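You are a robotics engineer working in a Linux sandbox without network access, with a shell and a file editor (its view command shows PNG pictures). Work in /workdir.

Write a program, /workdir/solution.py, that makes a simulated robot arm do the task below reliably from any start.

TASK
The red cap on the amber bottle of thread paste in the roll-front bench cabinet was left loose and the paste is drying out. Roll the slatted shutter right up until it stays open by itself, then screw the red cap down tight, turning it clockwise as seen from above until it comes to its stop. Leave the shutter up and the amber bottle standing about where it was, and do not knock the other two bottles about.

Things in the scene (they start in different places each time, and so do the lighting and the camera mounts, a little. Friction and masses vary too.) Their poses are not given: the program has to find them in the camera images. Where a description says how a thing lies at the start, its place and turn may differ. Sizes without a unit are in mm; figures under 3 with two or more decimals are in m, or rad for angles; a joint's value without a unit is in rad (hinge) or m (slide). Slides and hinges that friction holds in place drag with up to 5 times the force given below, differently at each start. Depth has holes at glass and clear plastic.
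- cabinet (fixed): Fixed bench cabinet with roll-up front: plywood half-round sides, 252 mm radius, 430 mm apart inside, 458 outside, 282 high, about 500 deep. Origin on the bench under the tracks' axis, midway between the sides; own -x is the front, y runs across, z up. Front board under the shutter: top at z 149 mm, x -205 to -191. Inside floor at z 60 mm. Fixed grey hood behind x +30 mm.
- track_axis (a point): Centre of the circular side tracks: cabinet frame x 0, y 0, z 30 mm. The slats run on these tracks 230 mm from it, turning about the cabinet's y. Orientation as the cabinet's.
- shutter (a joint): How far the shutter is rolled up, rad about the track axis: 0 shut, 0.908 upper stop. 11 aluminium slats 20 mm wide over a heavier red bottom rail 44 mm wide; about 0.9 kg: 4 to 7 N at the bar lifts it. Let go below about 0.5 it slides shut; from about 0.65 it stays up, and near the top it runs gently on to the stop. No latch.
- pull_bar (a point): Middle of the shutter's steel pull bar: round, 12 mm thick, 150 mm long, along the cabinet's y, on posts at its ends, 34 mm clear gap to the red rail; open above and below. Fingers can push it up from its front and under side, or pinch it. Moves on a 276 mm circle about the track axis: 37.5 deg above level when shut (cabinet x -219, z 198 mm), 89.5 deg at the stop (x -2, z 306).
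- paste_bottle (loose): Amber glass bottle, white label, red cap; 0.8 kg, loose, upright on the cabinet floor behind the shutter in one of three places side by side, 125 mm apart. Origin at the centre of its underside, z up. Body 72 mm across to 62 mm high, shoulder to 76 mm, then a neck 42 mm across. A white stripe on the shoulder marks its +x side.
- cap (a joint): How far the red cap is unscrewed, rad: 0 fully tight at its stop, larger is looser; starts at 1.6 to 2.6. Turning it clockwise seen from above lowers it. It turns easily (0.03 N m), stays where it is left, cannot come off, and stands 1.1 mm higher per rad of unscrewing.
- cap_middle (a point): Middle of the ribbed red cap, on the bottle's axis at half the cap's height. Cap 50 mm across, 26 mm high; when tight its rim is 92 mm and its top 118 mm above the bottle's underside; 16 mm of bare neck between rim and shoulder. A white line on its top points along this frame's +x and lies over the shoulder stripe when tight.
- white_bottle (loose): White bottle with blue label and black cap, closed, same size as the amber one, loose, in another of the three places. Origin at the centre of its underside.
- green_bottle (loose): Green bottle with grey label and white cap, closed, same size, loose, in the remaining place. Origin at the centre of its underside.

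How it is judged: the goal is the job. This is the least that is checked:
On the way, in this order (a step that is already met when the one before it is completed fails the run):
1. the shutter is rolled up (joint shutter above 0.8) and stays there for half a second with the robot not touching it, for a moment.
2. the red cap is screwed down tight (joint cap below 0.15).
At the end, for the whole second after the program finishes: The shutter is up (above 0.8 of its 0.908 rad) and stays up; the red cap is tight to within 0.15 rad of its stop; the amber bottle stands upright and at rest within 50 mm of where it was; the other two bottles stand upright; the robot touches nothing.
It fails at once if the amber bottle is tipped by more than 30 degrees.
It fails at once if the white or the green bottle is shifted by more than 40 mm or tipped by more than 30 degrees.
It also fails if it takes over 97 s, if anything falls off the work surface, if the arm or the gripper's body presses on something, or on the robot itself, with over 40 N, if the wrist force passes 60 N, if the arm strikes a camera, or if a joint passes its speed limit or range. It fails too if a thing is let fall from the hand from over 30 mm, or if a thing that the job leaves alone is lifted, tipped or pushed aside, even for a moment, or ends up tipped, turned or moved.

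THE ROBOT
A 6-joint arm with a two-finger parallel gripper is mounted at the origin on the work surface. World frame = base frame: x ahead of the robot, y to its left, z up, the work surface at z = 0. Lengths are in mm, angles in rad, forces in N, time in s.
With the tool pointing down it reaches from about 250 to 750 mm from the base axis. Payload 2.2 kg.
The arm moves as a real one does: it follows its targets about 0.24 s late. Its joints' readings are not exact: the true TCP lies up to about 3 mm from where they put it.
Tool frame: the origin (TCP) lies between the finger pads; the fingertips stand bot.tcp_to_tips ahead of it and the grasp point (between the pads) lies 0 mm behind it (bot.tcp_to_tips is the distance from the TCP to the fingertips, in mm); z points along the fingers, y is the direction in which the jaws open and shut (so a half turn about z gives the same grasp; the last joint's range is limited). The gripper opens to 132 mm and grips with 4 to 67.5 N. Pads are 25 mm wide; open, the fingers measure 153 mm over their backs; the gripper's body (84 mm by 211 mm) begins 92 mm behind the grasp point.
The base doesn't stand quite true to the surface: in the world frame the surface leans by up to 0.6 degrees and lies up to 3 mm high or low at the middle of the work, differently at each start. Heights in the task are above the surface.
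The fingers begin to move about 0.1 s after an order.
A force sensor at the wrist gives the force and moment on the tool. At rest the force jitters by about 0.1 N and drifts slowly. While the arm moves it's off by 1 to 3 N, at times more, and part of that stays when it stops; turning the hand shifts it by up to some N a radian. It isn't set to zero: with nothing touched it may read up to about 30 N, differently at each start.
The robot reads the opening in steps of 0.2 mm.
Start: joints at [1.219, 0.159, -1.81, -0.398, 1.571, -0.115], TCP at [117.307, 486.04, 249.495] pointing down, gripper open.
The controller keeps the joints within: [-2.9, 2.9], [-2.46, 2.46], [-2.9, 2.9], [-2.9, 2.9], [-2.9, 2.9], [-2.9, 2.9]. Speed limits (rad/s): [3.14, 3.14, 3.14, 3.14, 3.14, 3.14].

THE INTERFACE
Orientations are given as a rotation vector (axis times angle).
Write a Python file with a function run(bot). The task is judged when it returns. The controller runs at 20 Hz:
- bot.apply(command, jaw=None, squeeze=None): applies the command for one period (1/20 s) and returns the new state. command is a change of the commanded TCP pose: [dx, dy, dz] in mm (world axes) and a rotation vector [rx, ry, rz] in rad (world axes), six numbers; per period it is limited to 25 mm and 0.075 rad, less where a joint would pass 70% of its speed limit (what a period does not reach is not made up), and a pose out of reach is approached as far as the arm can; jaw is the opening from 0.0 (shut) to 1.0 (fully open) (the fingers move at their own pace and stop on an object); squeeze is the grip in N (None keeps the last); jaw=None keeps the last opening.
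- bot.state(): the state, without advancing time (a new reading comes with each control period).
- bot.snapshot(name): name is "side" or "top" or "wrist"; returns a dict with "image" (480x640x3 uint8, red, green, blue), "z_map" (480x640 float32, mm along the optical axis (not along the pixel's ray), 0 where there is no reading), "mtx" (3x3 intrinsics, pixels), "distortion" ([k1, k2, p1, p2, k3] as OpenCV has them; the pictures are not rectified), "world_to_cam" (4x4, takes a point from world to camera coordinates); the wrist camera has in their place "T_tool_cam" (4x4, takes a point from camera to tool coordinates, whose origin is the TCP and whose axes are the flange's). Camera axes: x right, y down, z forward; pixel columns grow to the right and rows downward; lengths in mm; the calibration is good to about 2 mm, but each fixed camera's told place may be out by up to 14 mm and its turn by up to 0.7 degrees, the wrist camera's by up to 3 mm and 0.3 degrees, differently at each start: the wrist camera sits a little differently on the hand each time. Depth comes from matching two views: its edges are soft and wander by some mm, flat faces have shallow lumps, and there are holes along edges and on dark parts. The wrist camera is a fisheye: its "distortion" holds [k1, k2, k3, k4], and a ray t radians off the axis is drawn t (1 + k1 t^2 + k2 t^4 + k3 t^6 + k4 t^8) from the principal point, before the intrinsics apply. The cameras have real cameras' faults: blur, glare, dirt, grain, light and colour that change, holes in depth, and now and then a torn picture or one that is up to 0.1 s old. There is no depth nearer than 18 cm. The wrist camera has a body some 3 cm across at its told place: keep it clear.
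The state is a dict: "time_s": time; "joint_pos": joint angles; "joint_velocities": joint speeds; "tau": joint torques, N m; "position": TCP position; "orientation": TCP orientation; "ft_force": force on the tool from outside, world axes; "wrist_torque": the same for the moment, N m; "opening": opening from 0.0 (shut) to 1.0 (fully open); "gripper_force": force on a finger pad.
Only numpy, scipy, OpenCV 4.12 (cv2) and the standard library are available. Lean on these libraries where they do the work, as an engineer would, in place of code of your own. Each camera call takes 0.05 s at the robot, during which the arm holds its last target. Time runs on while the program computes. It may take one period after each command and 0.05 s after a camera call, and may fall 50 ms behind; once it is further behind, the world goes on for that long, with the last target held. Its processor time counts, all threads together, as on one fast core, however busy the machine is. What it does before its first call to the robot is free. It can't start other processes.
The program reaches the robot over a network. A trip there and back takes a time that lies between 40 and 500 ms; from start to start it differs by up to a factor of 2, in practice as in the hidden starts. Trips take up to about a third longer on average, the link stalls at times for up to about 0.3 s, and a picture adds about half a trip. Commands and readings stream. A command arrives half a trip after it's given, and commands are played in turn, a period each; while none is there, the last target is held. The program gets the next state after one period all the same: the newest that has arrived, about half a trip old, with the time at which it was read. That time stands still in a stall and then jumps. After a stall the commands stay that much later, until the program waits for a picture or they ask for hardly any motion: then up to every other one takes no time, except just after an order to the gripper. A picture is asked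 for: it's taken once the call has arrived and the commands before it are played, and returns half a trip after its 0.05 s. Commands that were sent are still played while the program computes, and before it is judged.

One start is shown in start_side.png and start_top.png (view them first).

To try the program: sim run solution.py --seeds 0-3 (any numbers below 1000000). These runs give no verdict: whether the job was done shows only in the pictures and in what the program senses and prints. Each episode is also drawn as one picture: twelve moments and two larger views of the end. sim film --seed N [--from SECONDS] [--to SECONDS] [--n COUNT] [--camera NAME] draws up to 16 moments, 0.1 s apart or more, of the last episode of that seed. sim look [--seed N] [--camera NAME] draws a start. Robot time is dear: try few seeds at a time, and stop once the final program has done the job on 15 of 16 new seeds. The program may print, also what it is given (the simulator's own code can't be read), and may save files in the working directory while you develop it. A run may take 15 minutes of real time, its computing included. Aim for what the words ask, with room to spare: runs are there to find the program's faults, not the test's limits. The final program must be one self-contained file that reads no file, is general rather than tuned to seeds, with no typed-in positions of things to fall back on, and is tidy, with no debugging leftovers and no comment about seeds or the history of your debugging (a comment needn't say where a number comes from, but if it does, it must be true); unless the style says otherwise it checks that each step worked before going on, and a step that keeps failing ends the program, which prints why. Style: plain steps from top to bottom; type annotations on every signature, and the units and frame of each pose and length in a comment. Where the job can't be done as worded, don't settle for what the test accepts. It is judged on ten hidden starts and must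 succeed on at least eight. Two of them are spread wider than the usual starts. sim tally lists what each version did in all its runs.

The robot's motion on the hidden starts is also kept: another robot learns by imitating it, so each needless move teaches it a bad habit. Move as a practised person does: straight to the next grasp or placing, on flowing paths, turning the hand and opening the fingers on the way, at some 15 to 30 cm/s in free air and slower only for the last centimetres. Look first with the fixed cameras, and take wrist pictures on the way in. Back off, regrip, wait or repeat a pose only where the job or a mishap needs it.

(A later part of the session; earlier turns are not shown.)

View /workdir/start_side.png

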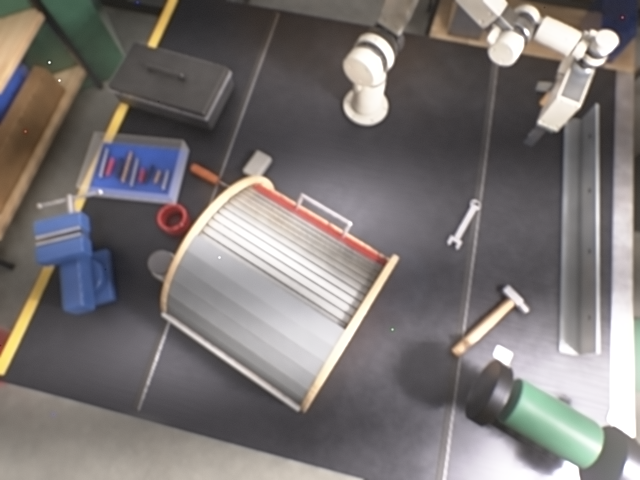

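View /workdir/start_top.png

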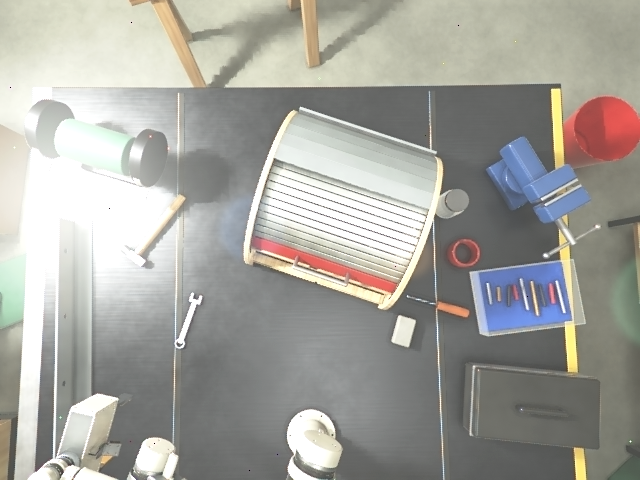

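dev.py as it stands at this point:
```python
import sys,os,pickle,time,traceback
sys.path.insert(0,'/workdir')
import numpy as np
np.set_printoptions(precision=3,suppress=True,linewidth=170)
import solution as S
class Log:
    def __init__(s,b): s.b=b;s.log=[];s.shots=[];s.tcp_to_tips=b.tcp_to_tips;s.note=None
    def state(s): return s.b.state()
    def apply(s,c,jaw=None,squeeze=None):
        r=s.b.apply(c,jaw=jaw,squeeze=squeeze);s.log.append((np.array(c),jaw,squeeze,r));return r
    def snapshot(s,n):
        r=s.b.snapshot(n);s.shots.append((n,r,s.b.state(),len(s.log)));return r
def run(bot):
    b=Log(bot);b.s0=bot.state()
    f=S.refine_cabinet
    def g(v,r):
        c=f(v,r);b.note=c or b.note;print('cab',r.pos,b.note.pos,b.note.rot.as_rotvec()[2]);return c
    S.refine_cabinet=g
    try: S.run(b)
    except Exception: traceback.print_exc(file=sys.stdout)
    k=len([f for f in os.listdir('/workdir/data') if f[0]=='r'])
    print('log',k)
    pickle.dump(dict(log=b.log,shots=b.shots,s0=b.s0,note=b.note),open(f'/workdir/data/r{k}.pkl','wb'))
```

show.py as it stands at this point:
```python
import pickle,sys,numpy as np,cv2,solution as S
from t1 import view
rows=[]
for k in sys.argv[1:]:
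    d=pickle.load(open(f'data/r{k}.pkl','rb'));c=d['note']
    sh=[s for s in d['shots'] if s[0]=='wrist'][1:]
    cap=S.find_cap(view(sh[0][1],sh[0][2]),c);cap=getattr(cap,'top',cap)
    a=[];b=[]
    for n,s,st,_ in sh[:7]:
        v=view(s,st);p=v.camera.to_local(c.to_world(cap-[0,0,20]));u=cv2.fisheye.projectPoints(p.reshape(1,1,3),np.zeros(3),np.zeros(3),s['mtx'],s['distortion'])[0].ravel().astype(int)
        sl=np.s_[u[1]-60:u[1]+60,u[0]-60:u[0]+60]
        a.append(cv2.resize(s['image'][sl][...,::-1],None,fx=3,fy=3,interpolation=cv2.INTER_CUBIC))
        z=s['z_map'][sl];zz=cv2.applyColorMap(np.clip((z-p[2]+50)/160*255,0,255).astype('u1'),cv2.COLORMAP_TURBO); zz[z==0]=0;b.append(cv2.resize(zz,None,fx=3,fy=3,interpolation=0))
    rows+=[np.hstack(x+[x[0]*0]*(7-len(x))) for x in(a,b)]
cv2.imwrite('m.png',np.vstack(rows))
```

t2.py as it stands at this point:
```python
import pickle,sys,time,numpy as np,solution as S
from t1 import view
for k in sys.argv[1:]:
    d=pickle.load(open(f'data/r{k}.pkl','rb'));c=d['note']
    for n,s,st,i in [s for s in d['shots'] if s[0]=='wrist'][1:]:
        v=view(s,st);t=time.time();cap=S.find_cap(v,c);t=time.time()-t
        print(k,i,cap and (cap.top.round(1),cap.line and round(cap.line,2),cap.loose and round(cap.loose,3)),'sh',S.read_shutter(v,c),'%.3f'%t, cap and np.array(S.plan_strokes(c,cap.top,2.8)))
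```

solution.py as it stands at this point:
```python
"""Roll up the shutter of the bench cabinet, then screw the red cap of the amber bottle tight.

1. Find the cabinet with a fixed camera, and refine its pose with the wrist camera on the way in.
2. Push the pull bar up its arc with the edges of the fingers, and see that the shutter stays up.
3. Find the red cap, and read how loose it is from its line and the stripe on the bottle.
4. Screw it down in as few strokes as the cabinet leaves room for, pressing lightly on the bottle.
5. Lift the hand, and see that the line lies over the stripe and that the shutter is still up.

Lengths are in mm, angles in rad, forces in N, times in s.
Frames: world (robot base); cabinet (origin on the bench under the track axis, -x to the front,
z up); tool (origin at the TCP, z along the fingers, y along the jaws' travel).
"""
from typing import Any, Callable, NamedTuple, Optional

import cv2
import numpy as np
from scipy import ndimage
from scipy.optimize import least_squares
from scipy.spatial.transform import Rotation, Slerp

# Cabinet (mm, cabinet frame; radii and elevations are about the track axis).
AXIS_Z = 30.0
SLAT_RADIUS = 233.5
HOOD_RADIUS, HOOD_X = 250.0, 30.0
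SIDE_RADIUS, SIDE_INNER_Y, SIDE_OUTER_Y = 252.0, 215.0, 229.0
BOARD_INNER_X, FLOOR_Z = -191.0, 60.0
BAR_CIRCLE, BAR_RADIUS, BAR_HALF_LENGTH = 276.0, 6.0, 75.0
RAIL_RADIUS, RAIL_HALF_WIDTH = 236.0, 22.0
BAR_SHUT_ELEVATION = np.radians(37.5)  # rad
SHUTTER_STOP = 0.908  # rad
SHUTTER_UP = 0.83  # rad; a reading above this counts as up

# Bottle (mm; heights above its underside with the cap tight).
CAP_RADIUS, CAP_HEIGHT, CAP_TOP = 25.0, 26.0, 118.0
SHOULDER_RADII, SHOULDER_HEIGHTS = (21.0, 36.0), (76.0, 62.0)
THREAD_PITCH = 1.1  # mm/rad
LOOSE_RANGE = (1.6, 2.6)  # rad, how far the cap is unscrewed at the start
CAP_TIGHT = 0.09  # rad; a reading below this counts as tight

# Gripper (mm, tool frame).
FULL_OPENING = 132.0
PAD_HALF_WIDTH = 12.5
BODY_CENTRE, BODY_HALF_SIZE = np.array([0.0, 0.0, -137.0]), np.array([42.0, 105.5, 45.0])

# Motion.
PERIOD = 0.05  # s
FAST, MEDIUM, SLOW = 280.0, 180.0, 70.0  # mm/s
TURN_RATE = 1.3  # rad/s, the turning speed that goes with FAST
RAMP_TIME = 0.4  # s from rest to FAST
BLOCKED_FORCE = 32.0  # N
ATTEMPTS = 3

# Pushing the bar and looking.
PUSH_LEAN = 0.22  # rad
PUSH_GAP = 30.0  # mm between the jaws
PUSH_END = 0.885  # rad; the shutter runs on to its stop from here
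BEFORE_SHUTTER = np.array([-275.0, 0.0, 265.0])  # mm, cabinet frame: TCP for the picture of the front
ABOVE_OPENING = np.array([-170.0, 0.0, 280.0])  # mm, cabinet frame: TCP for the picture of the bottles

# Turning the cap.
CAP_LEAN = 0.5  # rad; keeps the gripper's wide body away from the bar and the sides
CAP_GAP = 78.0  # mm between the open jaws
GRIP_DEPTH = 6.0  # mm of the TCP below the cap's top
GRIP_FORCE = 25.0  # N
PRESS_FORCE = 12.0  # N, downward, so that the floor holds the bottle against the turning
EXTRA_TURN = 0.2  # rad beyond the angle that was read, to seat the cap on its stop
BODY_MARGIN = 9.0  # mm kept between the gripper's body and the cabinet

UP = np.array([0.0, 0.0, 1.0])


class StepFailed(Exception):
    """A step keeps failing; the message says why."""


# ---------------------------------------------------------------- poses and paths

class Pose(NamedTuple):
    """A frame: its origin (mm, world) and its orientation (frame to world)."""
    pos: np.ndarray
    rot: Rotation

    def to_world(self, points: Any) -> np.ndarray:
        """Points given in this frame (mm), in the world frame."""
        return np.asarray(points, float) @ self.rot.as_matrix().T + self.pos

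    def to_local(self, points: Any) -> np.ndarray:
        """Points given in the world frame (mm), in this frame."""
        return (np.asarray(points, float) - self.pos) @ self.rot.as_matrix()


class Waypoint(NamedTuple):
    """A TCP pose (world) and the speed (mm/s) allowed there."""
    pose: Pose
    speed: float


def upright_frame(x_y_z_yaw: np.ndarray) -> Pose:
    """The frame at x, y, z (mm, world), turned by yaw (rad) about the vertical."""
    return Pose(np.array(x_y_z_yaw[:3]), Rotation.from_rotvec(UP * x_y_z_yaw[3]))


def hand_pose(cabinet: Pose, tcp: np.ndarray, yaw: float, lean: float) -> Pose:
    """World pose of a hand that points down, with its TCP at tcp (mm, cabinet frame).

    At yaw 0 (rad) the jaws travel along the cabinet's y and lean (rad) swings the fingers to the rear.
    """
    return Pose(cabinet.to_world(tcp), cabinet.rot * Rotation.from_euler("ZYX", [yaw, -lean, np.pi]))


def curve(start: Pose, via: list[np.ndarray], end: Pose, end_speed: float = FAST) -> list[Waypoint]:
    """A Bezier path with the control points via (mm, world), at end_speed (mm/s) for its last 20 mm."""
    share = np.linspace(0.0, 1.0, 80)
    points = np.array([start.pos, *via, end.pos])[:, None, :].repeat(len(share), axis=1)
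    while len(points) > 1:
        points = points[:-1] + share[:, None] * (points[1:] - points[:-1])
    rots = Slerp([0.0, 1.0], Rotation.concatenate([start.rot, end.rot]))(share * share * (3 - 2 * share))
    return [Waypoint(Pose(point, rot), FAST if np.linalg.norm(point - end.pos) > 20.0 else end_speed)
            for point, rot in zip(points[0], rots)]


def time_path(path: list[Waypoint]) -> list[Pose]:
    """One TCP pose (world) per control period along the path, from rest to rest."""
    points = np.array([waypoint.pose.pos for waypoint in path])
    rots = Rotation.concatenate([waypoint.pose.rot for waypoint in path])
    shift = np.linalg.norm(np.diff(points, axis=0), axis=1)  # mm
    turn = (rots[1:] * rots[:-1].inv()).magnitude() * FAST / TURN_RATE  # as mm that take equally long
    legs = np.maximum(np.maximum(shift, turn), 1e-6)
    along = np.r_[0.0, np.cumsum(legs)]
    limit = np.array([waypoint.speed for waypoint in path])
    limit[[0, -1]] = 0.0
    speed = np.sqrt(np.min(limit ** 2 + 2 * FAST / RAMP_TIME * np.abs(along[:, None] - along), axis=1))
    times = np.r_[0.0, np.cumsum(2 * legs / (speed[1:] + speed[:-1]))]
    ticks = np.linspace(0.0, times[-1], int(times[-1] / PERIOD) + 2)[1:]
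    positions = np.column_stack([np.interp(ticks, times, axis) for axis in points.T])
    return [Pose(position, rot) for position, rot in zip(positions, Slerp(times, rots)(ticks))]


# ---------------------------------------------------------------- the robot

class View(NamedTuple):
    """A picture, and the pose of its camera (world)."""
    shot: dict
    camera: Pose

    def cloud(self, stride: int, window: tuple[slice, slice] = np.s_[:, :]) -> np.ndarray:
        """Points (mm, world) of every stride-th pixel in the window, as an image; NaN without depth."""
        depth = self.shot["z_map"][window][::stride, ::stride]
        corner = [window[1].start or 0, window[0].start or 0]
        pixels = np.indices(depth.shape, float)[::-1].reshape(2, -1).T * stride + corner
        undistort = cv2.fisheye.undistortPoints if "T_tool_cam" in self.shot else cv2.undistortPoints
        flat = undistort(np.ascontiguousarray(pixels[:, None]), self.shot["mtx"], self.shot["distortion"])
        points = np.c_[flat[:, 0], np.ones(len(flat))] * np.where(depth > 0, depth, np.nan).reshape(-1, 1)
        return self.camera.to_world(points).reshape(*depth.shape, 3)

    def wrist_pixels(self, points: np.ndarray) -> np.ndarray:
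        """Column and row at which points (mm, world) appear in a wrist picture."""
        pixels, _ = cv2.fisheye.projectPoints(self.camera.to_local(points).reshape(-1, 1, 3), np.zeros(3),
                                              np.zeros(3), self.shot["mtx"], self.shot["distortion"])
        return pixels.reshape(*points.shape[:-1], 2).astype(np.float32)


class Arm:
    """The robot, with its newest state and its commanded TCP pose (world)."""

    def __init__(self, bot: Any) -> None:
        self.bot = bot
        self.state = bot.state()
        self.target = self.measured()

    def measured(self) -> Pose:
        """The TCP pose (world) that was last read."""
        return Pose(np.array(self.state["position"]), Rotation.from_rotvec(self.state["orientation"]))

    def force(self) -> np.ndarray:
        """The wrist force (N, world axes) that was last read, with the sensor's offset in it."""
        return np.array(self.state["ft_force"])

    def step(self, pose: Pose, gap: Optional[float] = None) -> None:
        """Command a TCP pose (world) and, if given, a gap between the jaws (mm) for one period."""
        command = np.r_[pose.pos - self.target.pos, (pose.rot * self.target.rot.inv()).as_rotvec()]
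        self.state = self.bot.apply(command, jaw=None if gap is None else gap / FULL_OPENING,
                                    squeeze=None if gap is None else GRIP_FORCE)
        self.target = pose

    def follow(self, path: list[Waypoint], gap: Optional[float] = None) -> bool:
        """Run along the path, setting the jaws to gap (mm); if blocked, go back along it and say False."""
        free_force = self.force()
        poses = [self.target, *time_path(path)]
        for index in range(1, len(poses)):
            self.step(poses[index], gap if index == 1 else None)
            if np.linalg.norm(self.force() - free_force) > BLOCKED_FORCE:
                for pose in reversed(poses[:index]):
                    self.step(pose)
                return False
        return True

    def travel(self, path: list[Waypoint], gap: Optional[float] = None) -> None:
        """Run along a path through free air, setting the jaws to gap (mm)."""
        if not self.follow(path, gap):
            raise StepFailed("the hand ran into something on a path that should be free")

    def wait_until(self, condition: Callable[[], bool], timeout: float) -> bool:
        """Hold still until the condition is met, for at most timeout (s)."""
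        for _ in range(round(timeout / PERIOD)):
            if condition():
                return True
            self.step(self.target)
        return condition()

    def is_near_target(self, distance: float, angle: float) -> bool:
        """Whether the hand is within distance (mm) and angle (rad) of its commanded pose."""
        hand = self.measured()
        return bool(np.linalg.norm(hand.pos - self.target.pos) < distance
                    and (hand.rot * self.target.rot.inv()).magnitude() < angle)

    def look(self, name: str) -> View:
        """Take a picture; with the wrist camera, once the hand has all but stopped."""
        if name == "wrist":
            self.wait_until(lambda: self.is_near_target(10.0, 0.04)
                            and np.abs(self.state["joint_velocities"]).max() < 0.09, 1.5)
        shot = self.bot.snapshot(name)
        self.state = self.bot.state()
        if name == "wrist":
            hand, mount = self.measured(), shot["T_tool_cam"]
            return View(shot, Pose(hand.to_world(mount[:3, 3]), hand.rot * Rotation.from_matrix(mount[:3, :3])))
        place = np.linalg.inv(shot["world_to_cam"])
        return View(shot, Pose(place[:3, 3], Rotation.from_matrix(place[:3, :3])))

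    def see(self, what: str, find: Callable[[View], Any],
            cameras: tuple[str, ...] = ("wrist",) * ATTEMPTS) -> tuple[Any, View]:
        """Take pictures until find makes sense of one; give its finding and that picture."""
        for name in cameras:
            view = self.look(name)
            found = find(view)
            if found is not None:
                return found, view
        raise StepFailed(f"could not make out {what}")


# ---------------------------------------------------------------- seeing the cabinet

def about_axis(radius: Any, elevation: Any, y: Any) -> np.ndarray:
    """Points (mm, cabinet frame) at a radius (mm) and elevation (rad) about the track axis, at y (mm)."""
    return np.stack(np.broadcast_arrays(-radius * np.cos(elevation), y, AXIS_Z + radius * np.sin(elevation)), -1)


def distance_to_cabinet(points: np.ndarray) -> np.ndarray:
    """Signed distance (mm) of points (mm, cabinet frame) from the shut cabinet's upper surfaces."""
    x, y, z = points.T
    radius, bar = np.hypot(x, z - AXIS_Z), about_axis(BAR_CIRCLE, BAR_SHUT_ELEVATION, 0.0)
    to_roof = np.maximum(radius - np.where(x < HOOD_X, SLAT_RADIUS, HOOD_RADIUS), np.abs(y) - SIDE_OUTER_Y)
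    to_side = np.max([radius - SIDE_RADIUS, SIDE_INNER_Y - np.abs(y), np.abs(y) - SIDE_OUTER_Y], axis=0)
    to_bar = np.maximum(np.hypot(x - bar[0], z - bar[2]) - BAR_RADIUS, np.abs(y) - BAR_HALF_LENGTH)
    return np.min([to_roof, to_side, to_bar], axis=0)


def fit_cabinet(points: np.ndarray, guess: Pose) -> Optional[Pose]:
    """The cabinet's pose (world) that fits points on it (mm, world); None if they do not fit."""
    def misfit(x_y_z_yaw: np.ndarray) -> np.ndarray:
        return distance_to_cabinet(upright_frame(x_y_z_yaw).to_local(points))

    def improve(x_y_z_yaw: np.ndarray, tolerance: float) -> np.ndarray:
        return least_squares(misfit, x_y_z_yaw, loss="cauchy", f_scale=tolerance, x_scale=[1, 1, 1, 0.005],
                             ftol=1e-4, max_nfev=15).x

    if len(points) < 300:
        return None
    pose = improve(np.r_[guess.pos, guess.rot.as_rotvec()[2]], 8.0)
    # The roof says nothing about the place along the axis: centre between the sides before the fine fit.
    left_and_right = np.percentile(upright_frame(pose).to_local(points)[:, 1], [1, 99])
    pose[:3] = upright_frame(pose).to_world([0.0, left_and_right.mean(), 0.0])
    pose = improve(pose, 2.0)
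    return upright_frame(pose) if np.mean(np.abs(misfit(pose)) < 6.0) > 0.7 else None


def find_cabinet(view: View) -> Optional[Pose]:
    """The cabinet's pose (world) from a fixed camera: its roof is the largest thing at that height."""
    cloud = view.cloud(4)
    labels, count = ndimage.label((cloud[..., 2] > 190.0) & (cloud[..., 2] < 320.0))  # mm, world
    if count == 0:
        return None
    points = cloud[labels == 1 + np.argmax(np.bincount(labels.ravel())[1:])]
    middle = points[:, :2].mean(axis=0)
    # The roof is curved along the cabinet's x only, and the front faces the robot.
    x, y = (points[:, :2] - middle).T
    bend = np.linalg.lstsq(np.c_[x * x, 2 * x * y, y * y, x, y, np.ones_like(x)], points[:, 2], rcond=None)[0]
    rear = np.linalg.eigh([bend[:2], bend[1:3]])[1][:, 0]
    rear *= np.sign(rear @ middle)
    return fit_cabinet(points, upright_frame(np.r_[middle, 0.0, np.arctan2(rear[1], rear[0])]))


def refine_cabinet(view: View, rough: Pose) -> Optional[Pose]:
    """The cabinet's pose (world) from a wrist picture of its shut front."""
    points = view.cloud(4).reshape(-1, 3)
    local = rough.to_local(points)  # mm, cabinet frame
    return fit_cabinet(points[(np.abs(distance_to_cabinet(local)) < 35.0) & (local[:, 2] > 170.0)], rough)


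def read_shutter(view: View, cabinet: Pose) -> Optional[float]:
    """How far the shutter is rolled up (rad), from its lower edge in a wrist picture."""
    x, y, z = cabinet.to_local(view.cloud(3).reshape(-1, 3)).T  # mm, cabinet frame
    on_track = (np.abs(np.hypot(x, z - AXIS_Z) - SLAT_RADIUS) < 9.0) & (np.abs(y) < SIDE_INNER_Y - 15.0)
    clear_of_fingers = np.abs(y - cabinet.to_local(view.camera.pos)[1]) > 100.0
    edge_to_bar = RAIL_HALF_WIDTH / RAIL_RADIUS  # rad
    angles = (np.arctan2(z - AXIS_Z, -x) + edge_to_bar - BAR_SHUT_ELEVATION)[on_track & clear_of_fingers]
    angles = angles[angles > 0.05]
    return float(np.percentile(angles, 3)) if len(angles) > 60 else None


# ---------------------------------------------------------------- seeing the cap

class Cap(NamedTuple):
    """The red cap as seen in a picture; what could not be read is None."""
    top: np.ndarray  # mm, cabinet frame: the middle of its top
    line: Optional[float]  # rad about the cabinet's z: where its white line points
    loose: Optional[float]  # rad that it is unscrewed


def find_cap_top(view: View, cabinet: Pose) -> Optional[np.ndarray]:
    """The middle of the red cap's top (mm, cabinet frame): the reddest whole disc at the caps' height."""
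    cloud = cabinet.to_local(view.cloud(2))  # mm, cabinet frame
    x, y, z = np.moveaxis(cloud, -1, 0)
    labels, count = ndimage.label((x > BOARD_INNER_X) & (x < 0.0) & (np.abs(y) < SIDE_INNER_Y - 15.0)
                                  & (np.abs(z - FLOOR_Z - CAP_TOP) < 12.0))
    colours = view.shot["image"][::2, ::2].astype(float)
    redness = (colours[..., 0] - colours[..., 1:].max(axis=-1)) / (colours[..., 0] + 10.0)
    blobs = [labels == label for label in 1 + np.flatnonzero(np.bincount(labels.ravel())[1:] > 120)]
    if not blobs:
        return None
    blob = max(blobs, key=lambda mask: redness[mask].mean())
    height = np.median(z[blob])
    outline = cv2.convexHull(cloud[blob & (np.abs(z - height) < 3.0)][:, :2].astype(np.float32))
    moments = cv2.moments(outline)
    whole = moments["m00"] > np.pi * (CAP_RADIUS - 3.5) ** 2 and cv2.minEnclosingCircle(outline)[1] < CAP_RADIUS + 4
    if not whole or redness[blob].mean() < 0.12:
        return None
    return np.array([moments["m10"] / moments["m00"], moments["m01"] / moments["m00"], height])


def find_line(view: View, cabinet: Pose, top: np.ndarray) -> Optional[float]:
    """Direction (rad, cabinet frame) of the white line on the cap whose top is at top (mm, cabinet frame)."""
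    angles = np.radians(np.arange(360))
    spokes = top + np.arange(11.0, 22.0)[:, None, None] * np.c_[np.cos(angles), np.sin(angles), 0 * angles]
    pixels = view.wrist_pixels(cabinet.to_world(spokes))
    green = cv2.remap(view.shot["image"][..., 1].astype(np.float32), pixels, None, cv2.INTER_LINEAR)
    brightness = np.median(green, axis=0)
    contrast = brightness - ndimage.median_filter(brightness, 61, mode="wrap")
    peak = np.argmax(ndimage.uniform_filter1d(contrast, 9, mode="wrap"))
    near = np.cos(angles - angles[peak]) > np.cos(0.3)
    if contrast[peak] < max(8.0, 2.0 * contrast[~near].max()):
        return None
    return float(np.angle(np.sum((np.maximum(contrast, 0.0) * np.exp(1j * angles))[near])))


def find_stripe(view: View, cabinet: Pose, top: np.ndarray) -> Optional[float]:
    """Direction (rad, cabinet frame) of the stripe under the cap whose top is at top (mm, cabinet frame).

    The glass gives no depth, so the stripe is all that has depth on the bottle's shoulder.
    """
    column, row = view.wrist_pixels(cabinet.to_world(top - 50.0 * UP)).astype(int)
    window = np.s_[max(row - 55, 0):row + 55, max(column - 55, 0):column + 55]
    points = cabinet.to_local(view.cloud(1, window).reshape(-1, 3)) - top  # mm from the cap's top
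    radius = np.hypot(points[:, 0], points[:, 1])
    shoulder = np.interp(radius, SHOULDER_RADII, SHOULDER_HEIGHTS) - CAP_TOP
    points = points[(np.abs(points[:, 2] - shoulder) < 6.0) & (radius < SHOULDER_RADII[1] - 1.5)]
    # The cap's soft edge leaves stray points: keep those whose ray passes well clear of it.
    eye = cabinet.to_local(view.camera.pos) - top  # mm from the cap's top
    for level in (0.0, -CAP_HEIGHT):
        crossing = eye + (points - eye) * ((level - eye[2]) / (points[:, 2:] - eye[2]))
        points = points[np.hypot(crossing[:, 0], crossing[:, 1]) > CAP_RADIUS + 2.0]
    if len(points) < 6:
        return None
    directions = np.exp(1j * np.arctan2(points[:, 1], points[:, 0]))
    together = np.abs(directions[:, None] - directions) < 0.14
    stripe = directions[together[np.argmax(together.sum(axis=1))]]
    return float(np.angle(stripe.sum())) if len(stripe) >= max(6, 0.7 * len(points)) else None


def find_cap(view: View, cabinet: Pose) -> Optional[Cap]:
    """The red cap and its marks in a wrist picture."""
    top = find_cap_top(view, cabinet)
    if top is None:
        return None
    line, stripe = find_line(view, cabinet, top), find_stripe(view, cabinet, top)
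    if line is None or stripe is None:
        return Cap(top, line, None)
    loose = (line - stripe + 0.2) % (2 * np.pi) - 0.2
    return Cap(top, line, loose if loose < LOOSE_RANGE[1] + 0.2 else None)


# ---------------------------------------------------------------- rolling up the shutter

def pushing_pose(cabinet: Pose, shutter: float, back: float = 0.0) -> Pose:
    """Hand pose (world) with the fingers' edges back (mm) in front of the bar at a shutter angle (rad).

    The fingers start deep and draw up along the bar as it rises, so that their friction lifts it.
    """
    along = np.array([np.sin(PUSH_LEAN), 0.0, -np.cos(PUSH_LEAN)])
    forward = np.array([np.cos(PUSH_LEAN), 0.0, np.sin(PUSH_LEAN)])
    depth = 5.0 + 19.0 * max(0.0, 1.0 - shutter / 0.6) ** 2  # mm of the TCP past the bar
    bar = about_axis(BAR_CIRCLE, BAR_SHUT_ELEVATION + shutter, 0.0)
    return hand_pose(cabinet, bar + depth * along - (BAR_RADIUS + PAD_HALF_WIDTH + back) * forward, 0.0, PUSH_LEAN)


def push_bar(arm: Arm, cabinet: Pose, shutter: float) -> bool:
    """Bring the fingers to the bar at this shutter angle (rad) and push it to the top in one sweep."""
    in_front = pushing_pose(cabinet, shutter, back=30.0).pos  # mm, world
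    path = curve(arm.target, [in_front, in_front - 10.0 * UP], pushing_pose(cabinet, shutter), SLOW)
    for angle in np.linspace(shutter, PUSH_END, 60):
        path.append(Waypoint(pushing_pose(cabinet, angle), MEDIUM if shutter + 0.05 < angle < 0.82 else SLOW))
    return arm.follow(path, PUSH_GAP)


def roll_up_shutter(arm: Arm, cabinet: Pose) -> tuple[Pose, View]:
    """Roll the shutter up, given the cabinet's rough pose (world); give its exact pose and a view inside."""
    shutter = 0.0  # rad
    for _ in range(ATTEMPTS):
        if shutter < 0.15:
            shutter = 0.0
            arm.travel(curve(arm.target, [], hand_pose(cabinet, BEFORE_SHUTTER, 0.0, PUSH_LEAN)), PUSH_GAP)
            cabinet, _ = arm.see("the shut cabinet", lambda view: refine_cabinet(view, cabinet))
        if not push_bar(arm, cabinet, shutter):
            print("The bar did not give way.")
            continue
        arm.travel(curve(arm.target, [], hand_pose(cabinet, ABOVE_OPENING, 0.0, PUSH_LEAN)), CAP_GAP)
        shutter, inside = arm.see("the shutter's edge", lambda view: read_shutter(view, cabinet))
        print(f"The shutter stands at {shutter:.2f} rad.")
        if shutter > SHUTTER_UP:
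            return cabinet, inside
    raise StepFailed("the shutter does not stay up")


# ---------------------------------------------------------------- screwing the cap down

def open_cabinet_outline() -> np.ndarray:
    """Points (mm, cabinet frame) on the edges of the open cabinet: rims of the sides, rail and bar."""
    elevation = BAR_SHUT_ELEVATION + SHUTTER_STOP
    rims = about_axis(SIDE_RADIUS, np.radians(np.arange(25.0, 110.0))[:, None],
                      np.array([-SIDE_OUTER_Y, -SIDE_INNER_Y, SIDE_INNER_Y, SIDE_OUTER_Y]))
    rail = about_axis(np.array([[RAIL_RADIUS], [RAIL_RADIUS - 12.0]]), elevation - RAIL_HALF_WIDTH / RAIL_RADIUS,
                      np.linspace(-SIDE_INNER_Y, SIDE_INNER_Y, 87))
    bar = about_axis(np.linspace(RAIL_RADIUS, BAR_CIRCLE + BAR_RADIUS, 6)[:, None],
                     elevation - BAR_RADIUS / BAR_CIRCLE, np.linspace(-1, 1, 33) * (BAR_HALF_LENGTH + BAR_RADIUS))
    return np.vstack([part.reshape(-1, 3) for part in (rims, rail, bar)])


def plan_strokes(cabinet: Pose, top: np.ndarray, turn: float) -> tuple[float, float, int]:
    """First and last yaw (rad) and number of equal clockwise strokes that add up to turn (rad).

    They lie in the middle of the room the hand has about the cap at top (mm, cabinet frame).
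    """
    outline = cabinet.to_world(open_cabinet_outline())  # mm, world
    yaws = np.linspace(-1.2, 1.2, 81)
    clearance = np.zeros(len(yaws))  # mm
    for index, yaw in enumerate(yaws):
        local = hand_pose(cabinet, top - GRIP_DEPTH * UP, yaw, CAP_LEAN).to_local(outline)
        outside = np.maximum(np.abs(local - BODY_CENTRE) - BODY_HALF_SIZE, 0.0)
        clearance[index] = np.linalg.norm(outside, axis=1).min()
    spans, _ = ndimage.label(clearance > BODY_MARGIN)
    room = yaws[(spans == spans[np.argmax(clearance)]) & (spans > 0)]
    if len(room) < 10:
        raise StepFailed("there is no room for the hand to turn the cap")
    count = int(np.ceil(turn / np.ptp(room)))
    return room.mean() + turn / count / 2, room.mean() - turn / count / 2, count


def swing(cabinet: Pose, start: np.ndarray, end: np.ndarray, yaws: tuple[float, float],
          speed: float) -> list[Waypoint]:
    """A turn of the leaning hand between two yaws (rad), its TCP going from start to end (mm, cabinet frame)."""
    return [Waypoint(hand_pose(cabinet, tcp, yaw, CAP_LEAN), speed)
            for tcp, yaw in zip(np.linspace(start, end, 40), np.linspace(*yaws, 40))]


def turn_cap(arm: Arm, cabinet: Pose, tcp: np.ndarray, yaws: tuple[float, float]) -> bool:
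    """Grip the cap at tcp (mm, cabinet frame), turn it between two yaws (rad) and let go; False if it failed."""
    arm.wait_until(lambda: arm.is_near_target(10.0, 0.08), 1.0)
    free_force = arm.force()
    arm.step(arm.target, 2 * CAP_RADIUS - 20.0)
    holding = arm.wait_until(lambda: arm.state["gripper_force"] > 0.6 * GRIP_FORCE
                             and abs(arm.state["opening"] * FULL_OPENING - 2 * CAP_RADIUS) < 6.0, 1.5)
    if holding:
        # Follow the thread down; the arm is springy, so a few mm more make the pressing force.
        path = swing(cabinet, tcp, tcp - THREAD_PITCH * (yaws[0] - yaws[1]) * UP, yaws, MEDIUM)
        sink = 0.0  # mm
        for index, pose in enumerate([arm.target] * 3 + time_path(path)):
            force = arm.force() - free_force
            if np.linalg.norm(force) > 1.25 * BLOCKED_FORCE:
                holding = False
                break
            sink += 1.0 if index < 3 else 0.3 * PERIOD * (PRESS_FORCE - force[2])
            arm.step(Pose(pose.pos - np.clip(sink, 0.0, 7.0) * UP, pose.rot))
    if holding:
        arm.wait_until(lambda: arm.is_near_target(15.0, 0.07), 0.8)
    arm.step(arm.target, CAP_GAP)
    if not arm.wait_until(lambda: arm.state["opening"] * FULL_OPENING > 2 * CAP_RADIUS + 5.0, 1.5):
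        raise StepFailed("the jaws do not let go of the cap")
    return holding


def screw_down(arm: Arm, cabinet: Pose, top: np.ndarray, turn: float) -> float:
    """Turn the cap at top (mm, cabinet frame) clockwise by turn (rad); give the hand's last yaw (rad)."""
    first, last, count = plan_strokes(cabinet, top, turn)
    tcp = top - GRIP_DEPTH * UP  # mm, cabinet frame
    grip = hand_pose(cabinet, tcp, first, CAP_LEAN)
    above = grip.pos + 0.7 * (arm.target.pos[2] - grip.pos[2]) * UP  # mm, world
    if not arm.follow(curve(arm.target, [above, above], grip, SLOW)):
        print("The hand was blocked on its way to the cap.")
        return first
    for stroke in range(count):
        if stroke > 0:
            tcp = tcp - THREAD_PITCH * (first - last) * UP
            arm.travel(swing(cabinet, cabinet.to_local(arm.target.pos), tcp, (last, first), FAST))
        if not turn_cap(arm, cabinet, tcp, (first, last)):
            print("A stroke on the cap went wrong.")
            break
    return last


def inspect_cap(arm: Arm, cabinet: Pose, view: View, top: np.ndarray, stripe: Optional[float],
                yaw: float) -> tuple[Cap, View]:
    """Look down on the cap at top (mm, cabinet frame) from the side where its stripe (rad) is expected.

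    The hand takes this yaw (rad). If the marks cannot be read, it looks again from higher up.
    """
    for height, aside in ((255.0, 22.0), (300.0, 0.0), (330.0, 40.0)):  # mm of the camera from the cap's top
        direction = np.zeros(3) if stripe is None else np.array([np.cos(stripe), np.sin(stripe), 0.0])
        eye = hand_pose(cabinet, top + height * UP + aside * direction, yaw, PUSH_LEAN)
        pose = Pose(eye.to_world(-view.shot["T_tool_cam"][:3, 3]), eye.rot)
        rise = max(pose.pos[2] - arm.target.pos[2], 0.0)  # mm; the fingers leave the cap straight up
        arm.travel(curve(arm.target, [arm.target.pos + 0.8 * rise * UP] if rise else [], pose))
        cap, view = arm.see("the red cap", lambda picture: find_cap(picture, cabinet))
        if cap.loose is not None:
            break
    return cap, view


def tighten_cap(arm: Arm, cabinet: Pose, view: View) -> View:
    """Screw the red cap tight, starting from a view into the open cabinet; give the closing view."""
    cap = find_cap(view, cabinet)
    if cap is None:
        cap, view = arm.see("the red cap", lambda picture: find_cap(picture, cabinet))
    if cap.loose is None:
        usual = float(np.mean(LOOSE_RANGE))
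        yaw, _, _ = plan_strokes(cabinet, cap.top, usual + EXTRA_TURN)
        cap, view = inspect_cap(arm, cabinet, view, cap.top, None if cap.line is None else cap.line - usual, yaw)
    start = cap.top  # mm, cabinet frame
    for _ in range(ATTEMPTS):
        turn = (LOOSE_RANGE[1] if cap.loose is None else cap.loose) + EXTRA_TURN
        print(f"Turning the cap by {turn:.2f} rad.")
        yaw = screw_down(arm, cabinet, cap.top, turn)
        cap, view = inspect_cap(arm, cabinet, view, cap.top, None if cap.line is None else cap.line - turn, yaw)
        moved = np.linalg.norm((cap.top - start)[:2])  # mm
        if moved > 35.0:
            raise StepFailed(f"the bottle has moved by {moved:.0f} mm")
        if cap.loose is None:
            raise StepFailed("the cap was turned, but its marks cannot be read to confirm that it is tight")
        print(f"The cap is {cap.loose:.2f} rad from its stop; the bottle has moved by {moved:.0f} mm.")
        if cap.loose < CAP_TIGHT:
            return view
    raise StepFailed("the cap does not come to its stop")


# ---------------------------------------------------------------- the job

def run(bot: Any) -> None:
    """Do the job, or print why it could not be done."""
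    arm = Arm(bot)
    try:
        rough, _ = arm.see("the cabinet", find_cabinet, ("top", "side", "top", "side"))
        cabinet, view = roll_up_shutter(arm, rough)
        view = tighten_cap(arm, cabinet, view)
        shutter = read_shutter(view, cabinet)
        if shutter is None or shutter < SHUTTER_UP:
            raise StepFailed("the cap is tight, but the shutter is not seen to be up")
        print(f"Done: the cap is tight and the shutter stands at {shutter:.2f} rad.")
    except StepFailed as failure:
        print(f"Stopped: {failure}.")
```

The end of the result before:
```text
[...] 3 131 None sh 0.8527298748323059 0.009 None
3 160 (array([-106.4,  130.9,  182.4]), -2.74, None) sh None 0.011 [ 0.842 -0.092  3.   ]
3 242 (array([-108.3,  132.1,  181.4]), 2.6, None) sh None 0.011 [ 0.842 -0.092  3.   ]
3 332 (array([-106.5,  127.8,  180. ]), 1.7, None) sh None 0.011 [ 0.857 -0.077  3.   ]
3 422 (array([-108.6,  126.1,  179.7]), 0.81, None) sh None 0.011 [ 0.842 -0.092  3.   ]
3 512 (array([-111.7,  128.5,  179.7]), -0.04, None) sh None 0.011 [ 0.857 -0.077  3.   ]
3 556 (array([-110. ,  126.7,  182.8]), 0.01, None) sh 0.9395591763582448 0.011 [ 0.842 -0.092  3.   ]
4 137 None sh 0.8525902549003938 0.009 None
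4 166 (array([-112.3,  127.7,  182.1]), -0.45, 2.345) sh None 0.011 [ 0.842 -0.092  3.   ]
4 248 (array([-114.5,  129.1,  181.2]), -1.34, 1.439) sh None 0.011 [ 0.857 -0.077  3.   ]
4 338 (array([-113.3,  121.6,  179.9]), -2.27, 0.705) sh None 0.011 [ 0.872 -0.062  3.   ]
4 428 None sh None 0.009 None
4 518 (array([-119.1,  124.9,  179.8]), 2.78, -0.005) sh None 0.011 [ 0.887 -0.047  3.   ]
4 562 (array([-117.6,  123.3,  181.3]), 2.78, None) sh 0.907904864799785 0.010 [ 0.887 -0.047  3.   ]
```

```bash
cd /workdir; python3 - <<'E'
s=open('solution.py').read()
def rep(a,b,n=1):
    global s
    assert s.count(a)>=1,a
    s=s.replace(a,b)
rep("PUSH_END = 0.885  # rad; the shutter runs on to its stop from here","PUSH_END = 0.92  # rad; a little past the stop, since the springy arm falls some mm short")
rep("((255.0, 22.0), (300.0, 0.0), (330.0, 40.0))","((295.0, 30.0), (320.0, 0.0), (340.0, 60.0))")
rep('''def open_cabinet_outline() -> np.ndarray:
    """Points (mm, cabinet frame) on the edges of the open cabinet: rims of the sides, rail and bar."""
    elevation = BAR_SHUT_ELEVATION + SHUTTER_STOP''','''def open_cabinet_outline(shutter: float) -> np.ndarray:
    """Points (mm, cabinet frame) on the rims of the sides, the rail and the bar at a shutter angle (rad)."""
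    elevation = BAR_SHUT_ELEVATION + min(shutter, SHUTTER_STOP)''')
rep("def plan_strokes(cabinet: Pose, top","def plan_strokes(cabinet: Pose, shutter: float, top")
rep("room the hand has about the cap at top (mm, cabinet frame).","room the hand has about the cap at top (mm, cabinet frame)\n    with the shutter at this angle (rad).")
rep("open_cabinet_outline())","open_cabinet_outline(shutter))")
rep('''def screw_down(arm: Arm, cabinet: Pose, top: np.ndarray, turn: float) -> float:
    """Turn the cap at top (mm, cabinet frame) clockwise by turn (rad); give the hand's last yaw (rad)."""
    first, last, count = plan_strokes(cabinet, top, turn)
''','''def screw_down(arm: Arm, cabinet: Pose, top: np.ndarray, strokes: Strokes) -> None:
    """Come down on the cap at top (mm, cabinet frame) and make the strokes, swinging back between them."""
    first, last, count = strokes
''')
rep("        return first\n","        return\n");rep("            break\n    return last\n","            return\n")
rep('''turn: float) -> tuple[float, float, int]:
    """First and last yaw (rad) and number of equal clockwise strokes that add up to turn (rad).''','''turn: float) -> Strokes:
    """The fewest strokes that add up to turn (rad).''')
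rep("    return room.mean() + turn / count / 2, room.mean() - turn / count / 2, count","    return Strokes(room.mean() + turn / count / 2, room.mean() - turn / count / 2, count)")
rep("def open_cabinet_outline",'''class Strokes(NamedTuple):
    """Equal clockwise turns of the hand about the cap."""
    first_yaw: float  # rad about the cabinet's z
    last_yaw: float  # rad about the cabinet's z
    count: int


def open_cabinet_outline''')
rep('''def tighten_cap(arm: Arm, cabinet: Pose, view: View) -> View:
    """Screw the red cap tight, starting from a view into the open cabinet; give the closing view."""''','''def tighten_cap(arm: Arm, cabinet: Pose, shutter: float, view: View) -> View:
    """Screw the red cap tight, given the shutter's angle (rad) and a view inside; give the closing view."""''')
rep("yaw, _, _ = plan_strokes(cabinet, cap.top, usual + EXTRA_TURN)","yaw = plan_strokes(cabinet, shutter, cap.top, usual + EXTRA_TURN).first_yaw")
rep('''        yaw = screw_down(arm, cabinet, cap.top, turn)
        cap, view = inspect_cap(arm, cabinet, view, cap.top, None if cap.line is None else cap.line - turn, yaw)''','''        strokes = plan_strokes(cabinet, shutter, cap.top, turn)
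        screw_down(arm, cabinet, cap.top, strokes)
        stripe = None if cap.line is None else cap.line - turn
        cap, view = inspect_cap(arm, cabinet, view, cap.top, stripe, strokes.last_yaw)''')
rep('''-> tuple[Pose, View]:
    """Roll the shutter up, given the cabinet's rough pose (world); give its exact pose and a view inside."""''','''-> tuple[Pose, float, View]:
    """Roll the shutter up, given the cabinet's rough pose (world).

    Gives the cabinet's exact pose (world), the shutter's angle (rad) and a view inside.
    """''')
rep("return cabinet, inside","return cabinet, shutter, inside")
rep('''cabinet, view = roll_up_shutter(arm, rough)
        view = tighten_cap(arm, cabinet, view)''','''cabinet, shutter, view = roll_up_shutter(arm, rough)
        view = tighten_cap(arm, cabinet, shutter, view)''')
open('solution.py','w').write(s)
E
sed -i 's/plan_strokes(c,cap/plan_strokes(c,.9,cap/' t2.py
sim run dev.py --seeds 3-6; python3 t2.py 5 6 7 8; python3 show.py 5 6 7 8
```

View /workdir/m.png

```text
seed 3: ran (15.6 s)
  peaks (forces smoothed over 0.04 s; joint_speed as a share of its limit): {'wrist_N': 39.07, 'joint_speed': 0.33}
  printed:
    cab [667.904 -37.651   5.268] [665.836 -24.406  -1.029] -0.14691849127607806
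    The bar did not give way.
    cab [665.836 -24.406  -1.029] [665.07  -23.364  -0.494] -0.1456598261949736
    The bar did not give way.
    cab [665.07  -23.364  -0.494] [664.754 -23.191  -0.532] -0.14672853489819587
    The bar did not give way.
    Stopped: the shutter does not stay up.
    log 5
seed 4: ran (19.37 s)
  peaks (forces smoothed over 0.04 s; joint_speed as a share of its limit): {'wrist_N': 30.98, 'joint_speed': 0.47}
  printed:
    cab [677.011  61.985  -9.594] [683.371  63.473  -3.002] -0.48461469177688427
    The shutter stands at 0.90 rad.
    Turning the cap by 2.71 rad.
    The cap is 0.01 rad from its stop; the bottle has moved by 3 mm.
    Done: the cap is tight and the shutter stands at 0.91 rad.
    log 7
seed 5: ran (18.67 s)
  peaks (forces smoothed over 0.04 s; joint_speed as a share of its limit): {'wrist_N': 26.33, 'joint_speed': 0.45}
  printed:
    cab [582.006 156.373  -3.163] [581.495 160.258  -2.027] -0.20413097217896625
    The shutter stands at 0.91 rad.
    Turning the cap by 2.40 rad.
    The cap is 0.02 rad from its stop; the bottle has moved by 5 mm.
    Done: the cap is tight and the shutter stands at 0.91 rad.
    log 6
seed 6: ran (26.37 s)
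  peaks (forces smoothed over 0.04 s; joint_speed as a share of its limit): {'wrist_N': 23.82, 'joint_speed': 0.6}
  printed:
    cab [668.129 -22.604   6.184] [671.986 -16.974   2.979] 0.2641887389703546
    The shutter stands at 0.90 rad.
    Turning the cap by 2.05 rad.
    The cap is 0.17 rad from its stop; the bottle has moved by 7 mm.
    Turning the cap by 0.37 rad.
    The cap is 0.02 rad from its stop; the bottle has moved by 12 mm.
    Done: the cap is tight and the shutter stands at 0.91 rad.
    log 8
seed 3 drawn, picture: /workdir/pics/film_15_3.png
seed 4 drawn, picture: /workdir/pics/film_15_4.png
seed 5 drawn, picture: /workdir/pics/film_15_5.png
seed 6 drawn, picture: /workdir/pics/film_15_6.png
4 run
5 126 None sh 0.08736885586299699 0.020 None
5 199 None sh 0.08744672867940809 0.010 None
6 132 (array([-116.4,  134.2,  182.8]), -0.67, 2.199) sh 0.9061107162689312 0.013 [ 1.075 -0.325  2.   ]
6 332 (array([-112.5,  131.1,  180.5]), -3.13, 0.019) sh 0.9061500837100063 0.012 [ 0.842 -0.092  3.   ]
7 140 (array([-110.4,   -1.8,  182.6]), 0.5, 2.508) sh 0.9007937807846398 0.011 [ 0.7 -0.7  2. ]
7 346 (array([-109. ,   -4.5,  180.4]), -2.17, 0.012) sh 0.9059059858765285 0.010 [ 0.7 -0.7  2. ]
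8 155 (array([-108.1,  118.8,  180.6]), 0.8, 1.845) sh 0.9000797041642821 0.010 [ 0.842 -0.092  3.   ]
8 364 (array([-107.5,  111.6,  178.7]), -1.28, 0.172) sh 0.9058761915381571 0.010 [ 0.842 -0.092  3.   ]
8 478 (array([-105.5,  107.1,  178.4]), -1.64, 0.016) sh 0.9065674824096289 0.010 [ 0.842 -0.092  3.   ]
Traceback (most recent call last):
  File "/workdir/show.py", line 10, in <module>
    v=view(s,st);p=v.camera.to_local(c.to_world(cap-[0,0,20]));u=cv2.fisheye.projectPoints(p.reshape(1,1,3),np.zeros(3),np.zeros(3),s['mtx'],s['distortion'])[0].ravel().astype(int)
                                                ~~~^~~~~~~~~
TypeError: unsupported operand type(s) for -: 'NoneType' and 'list'
```

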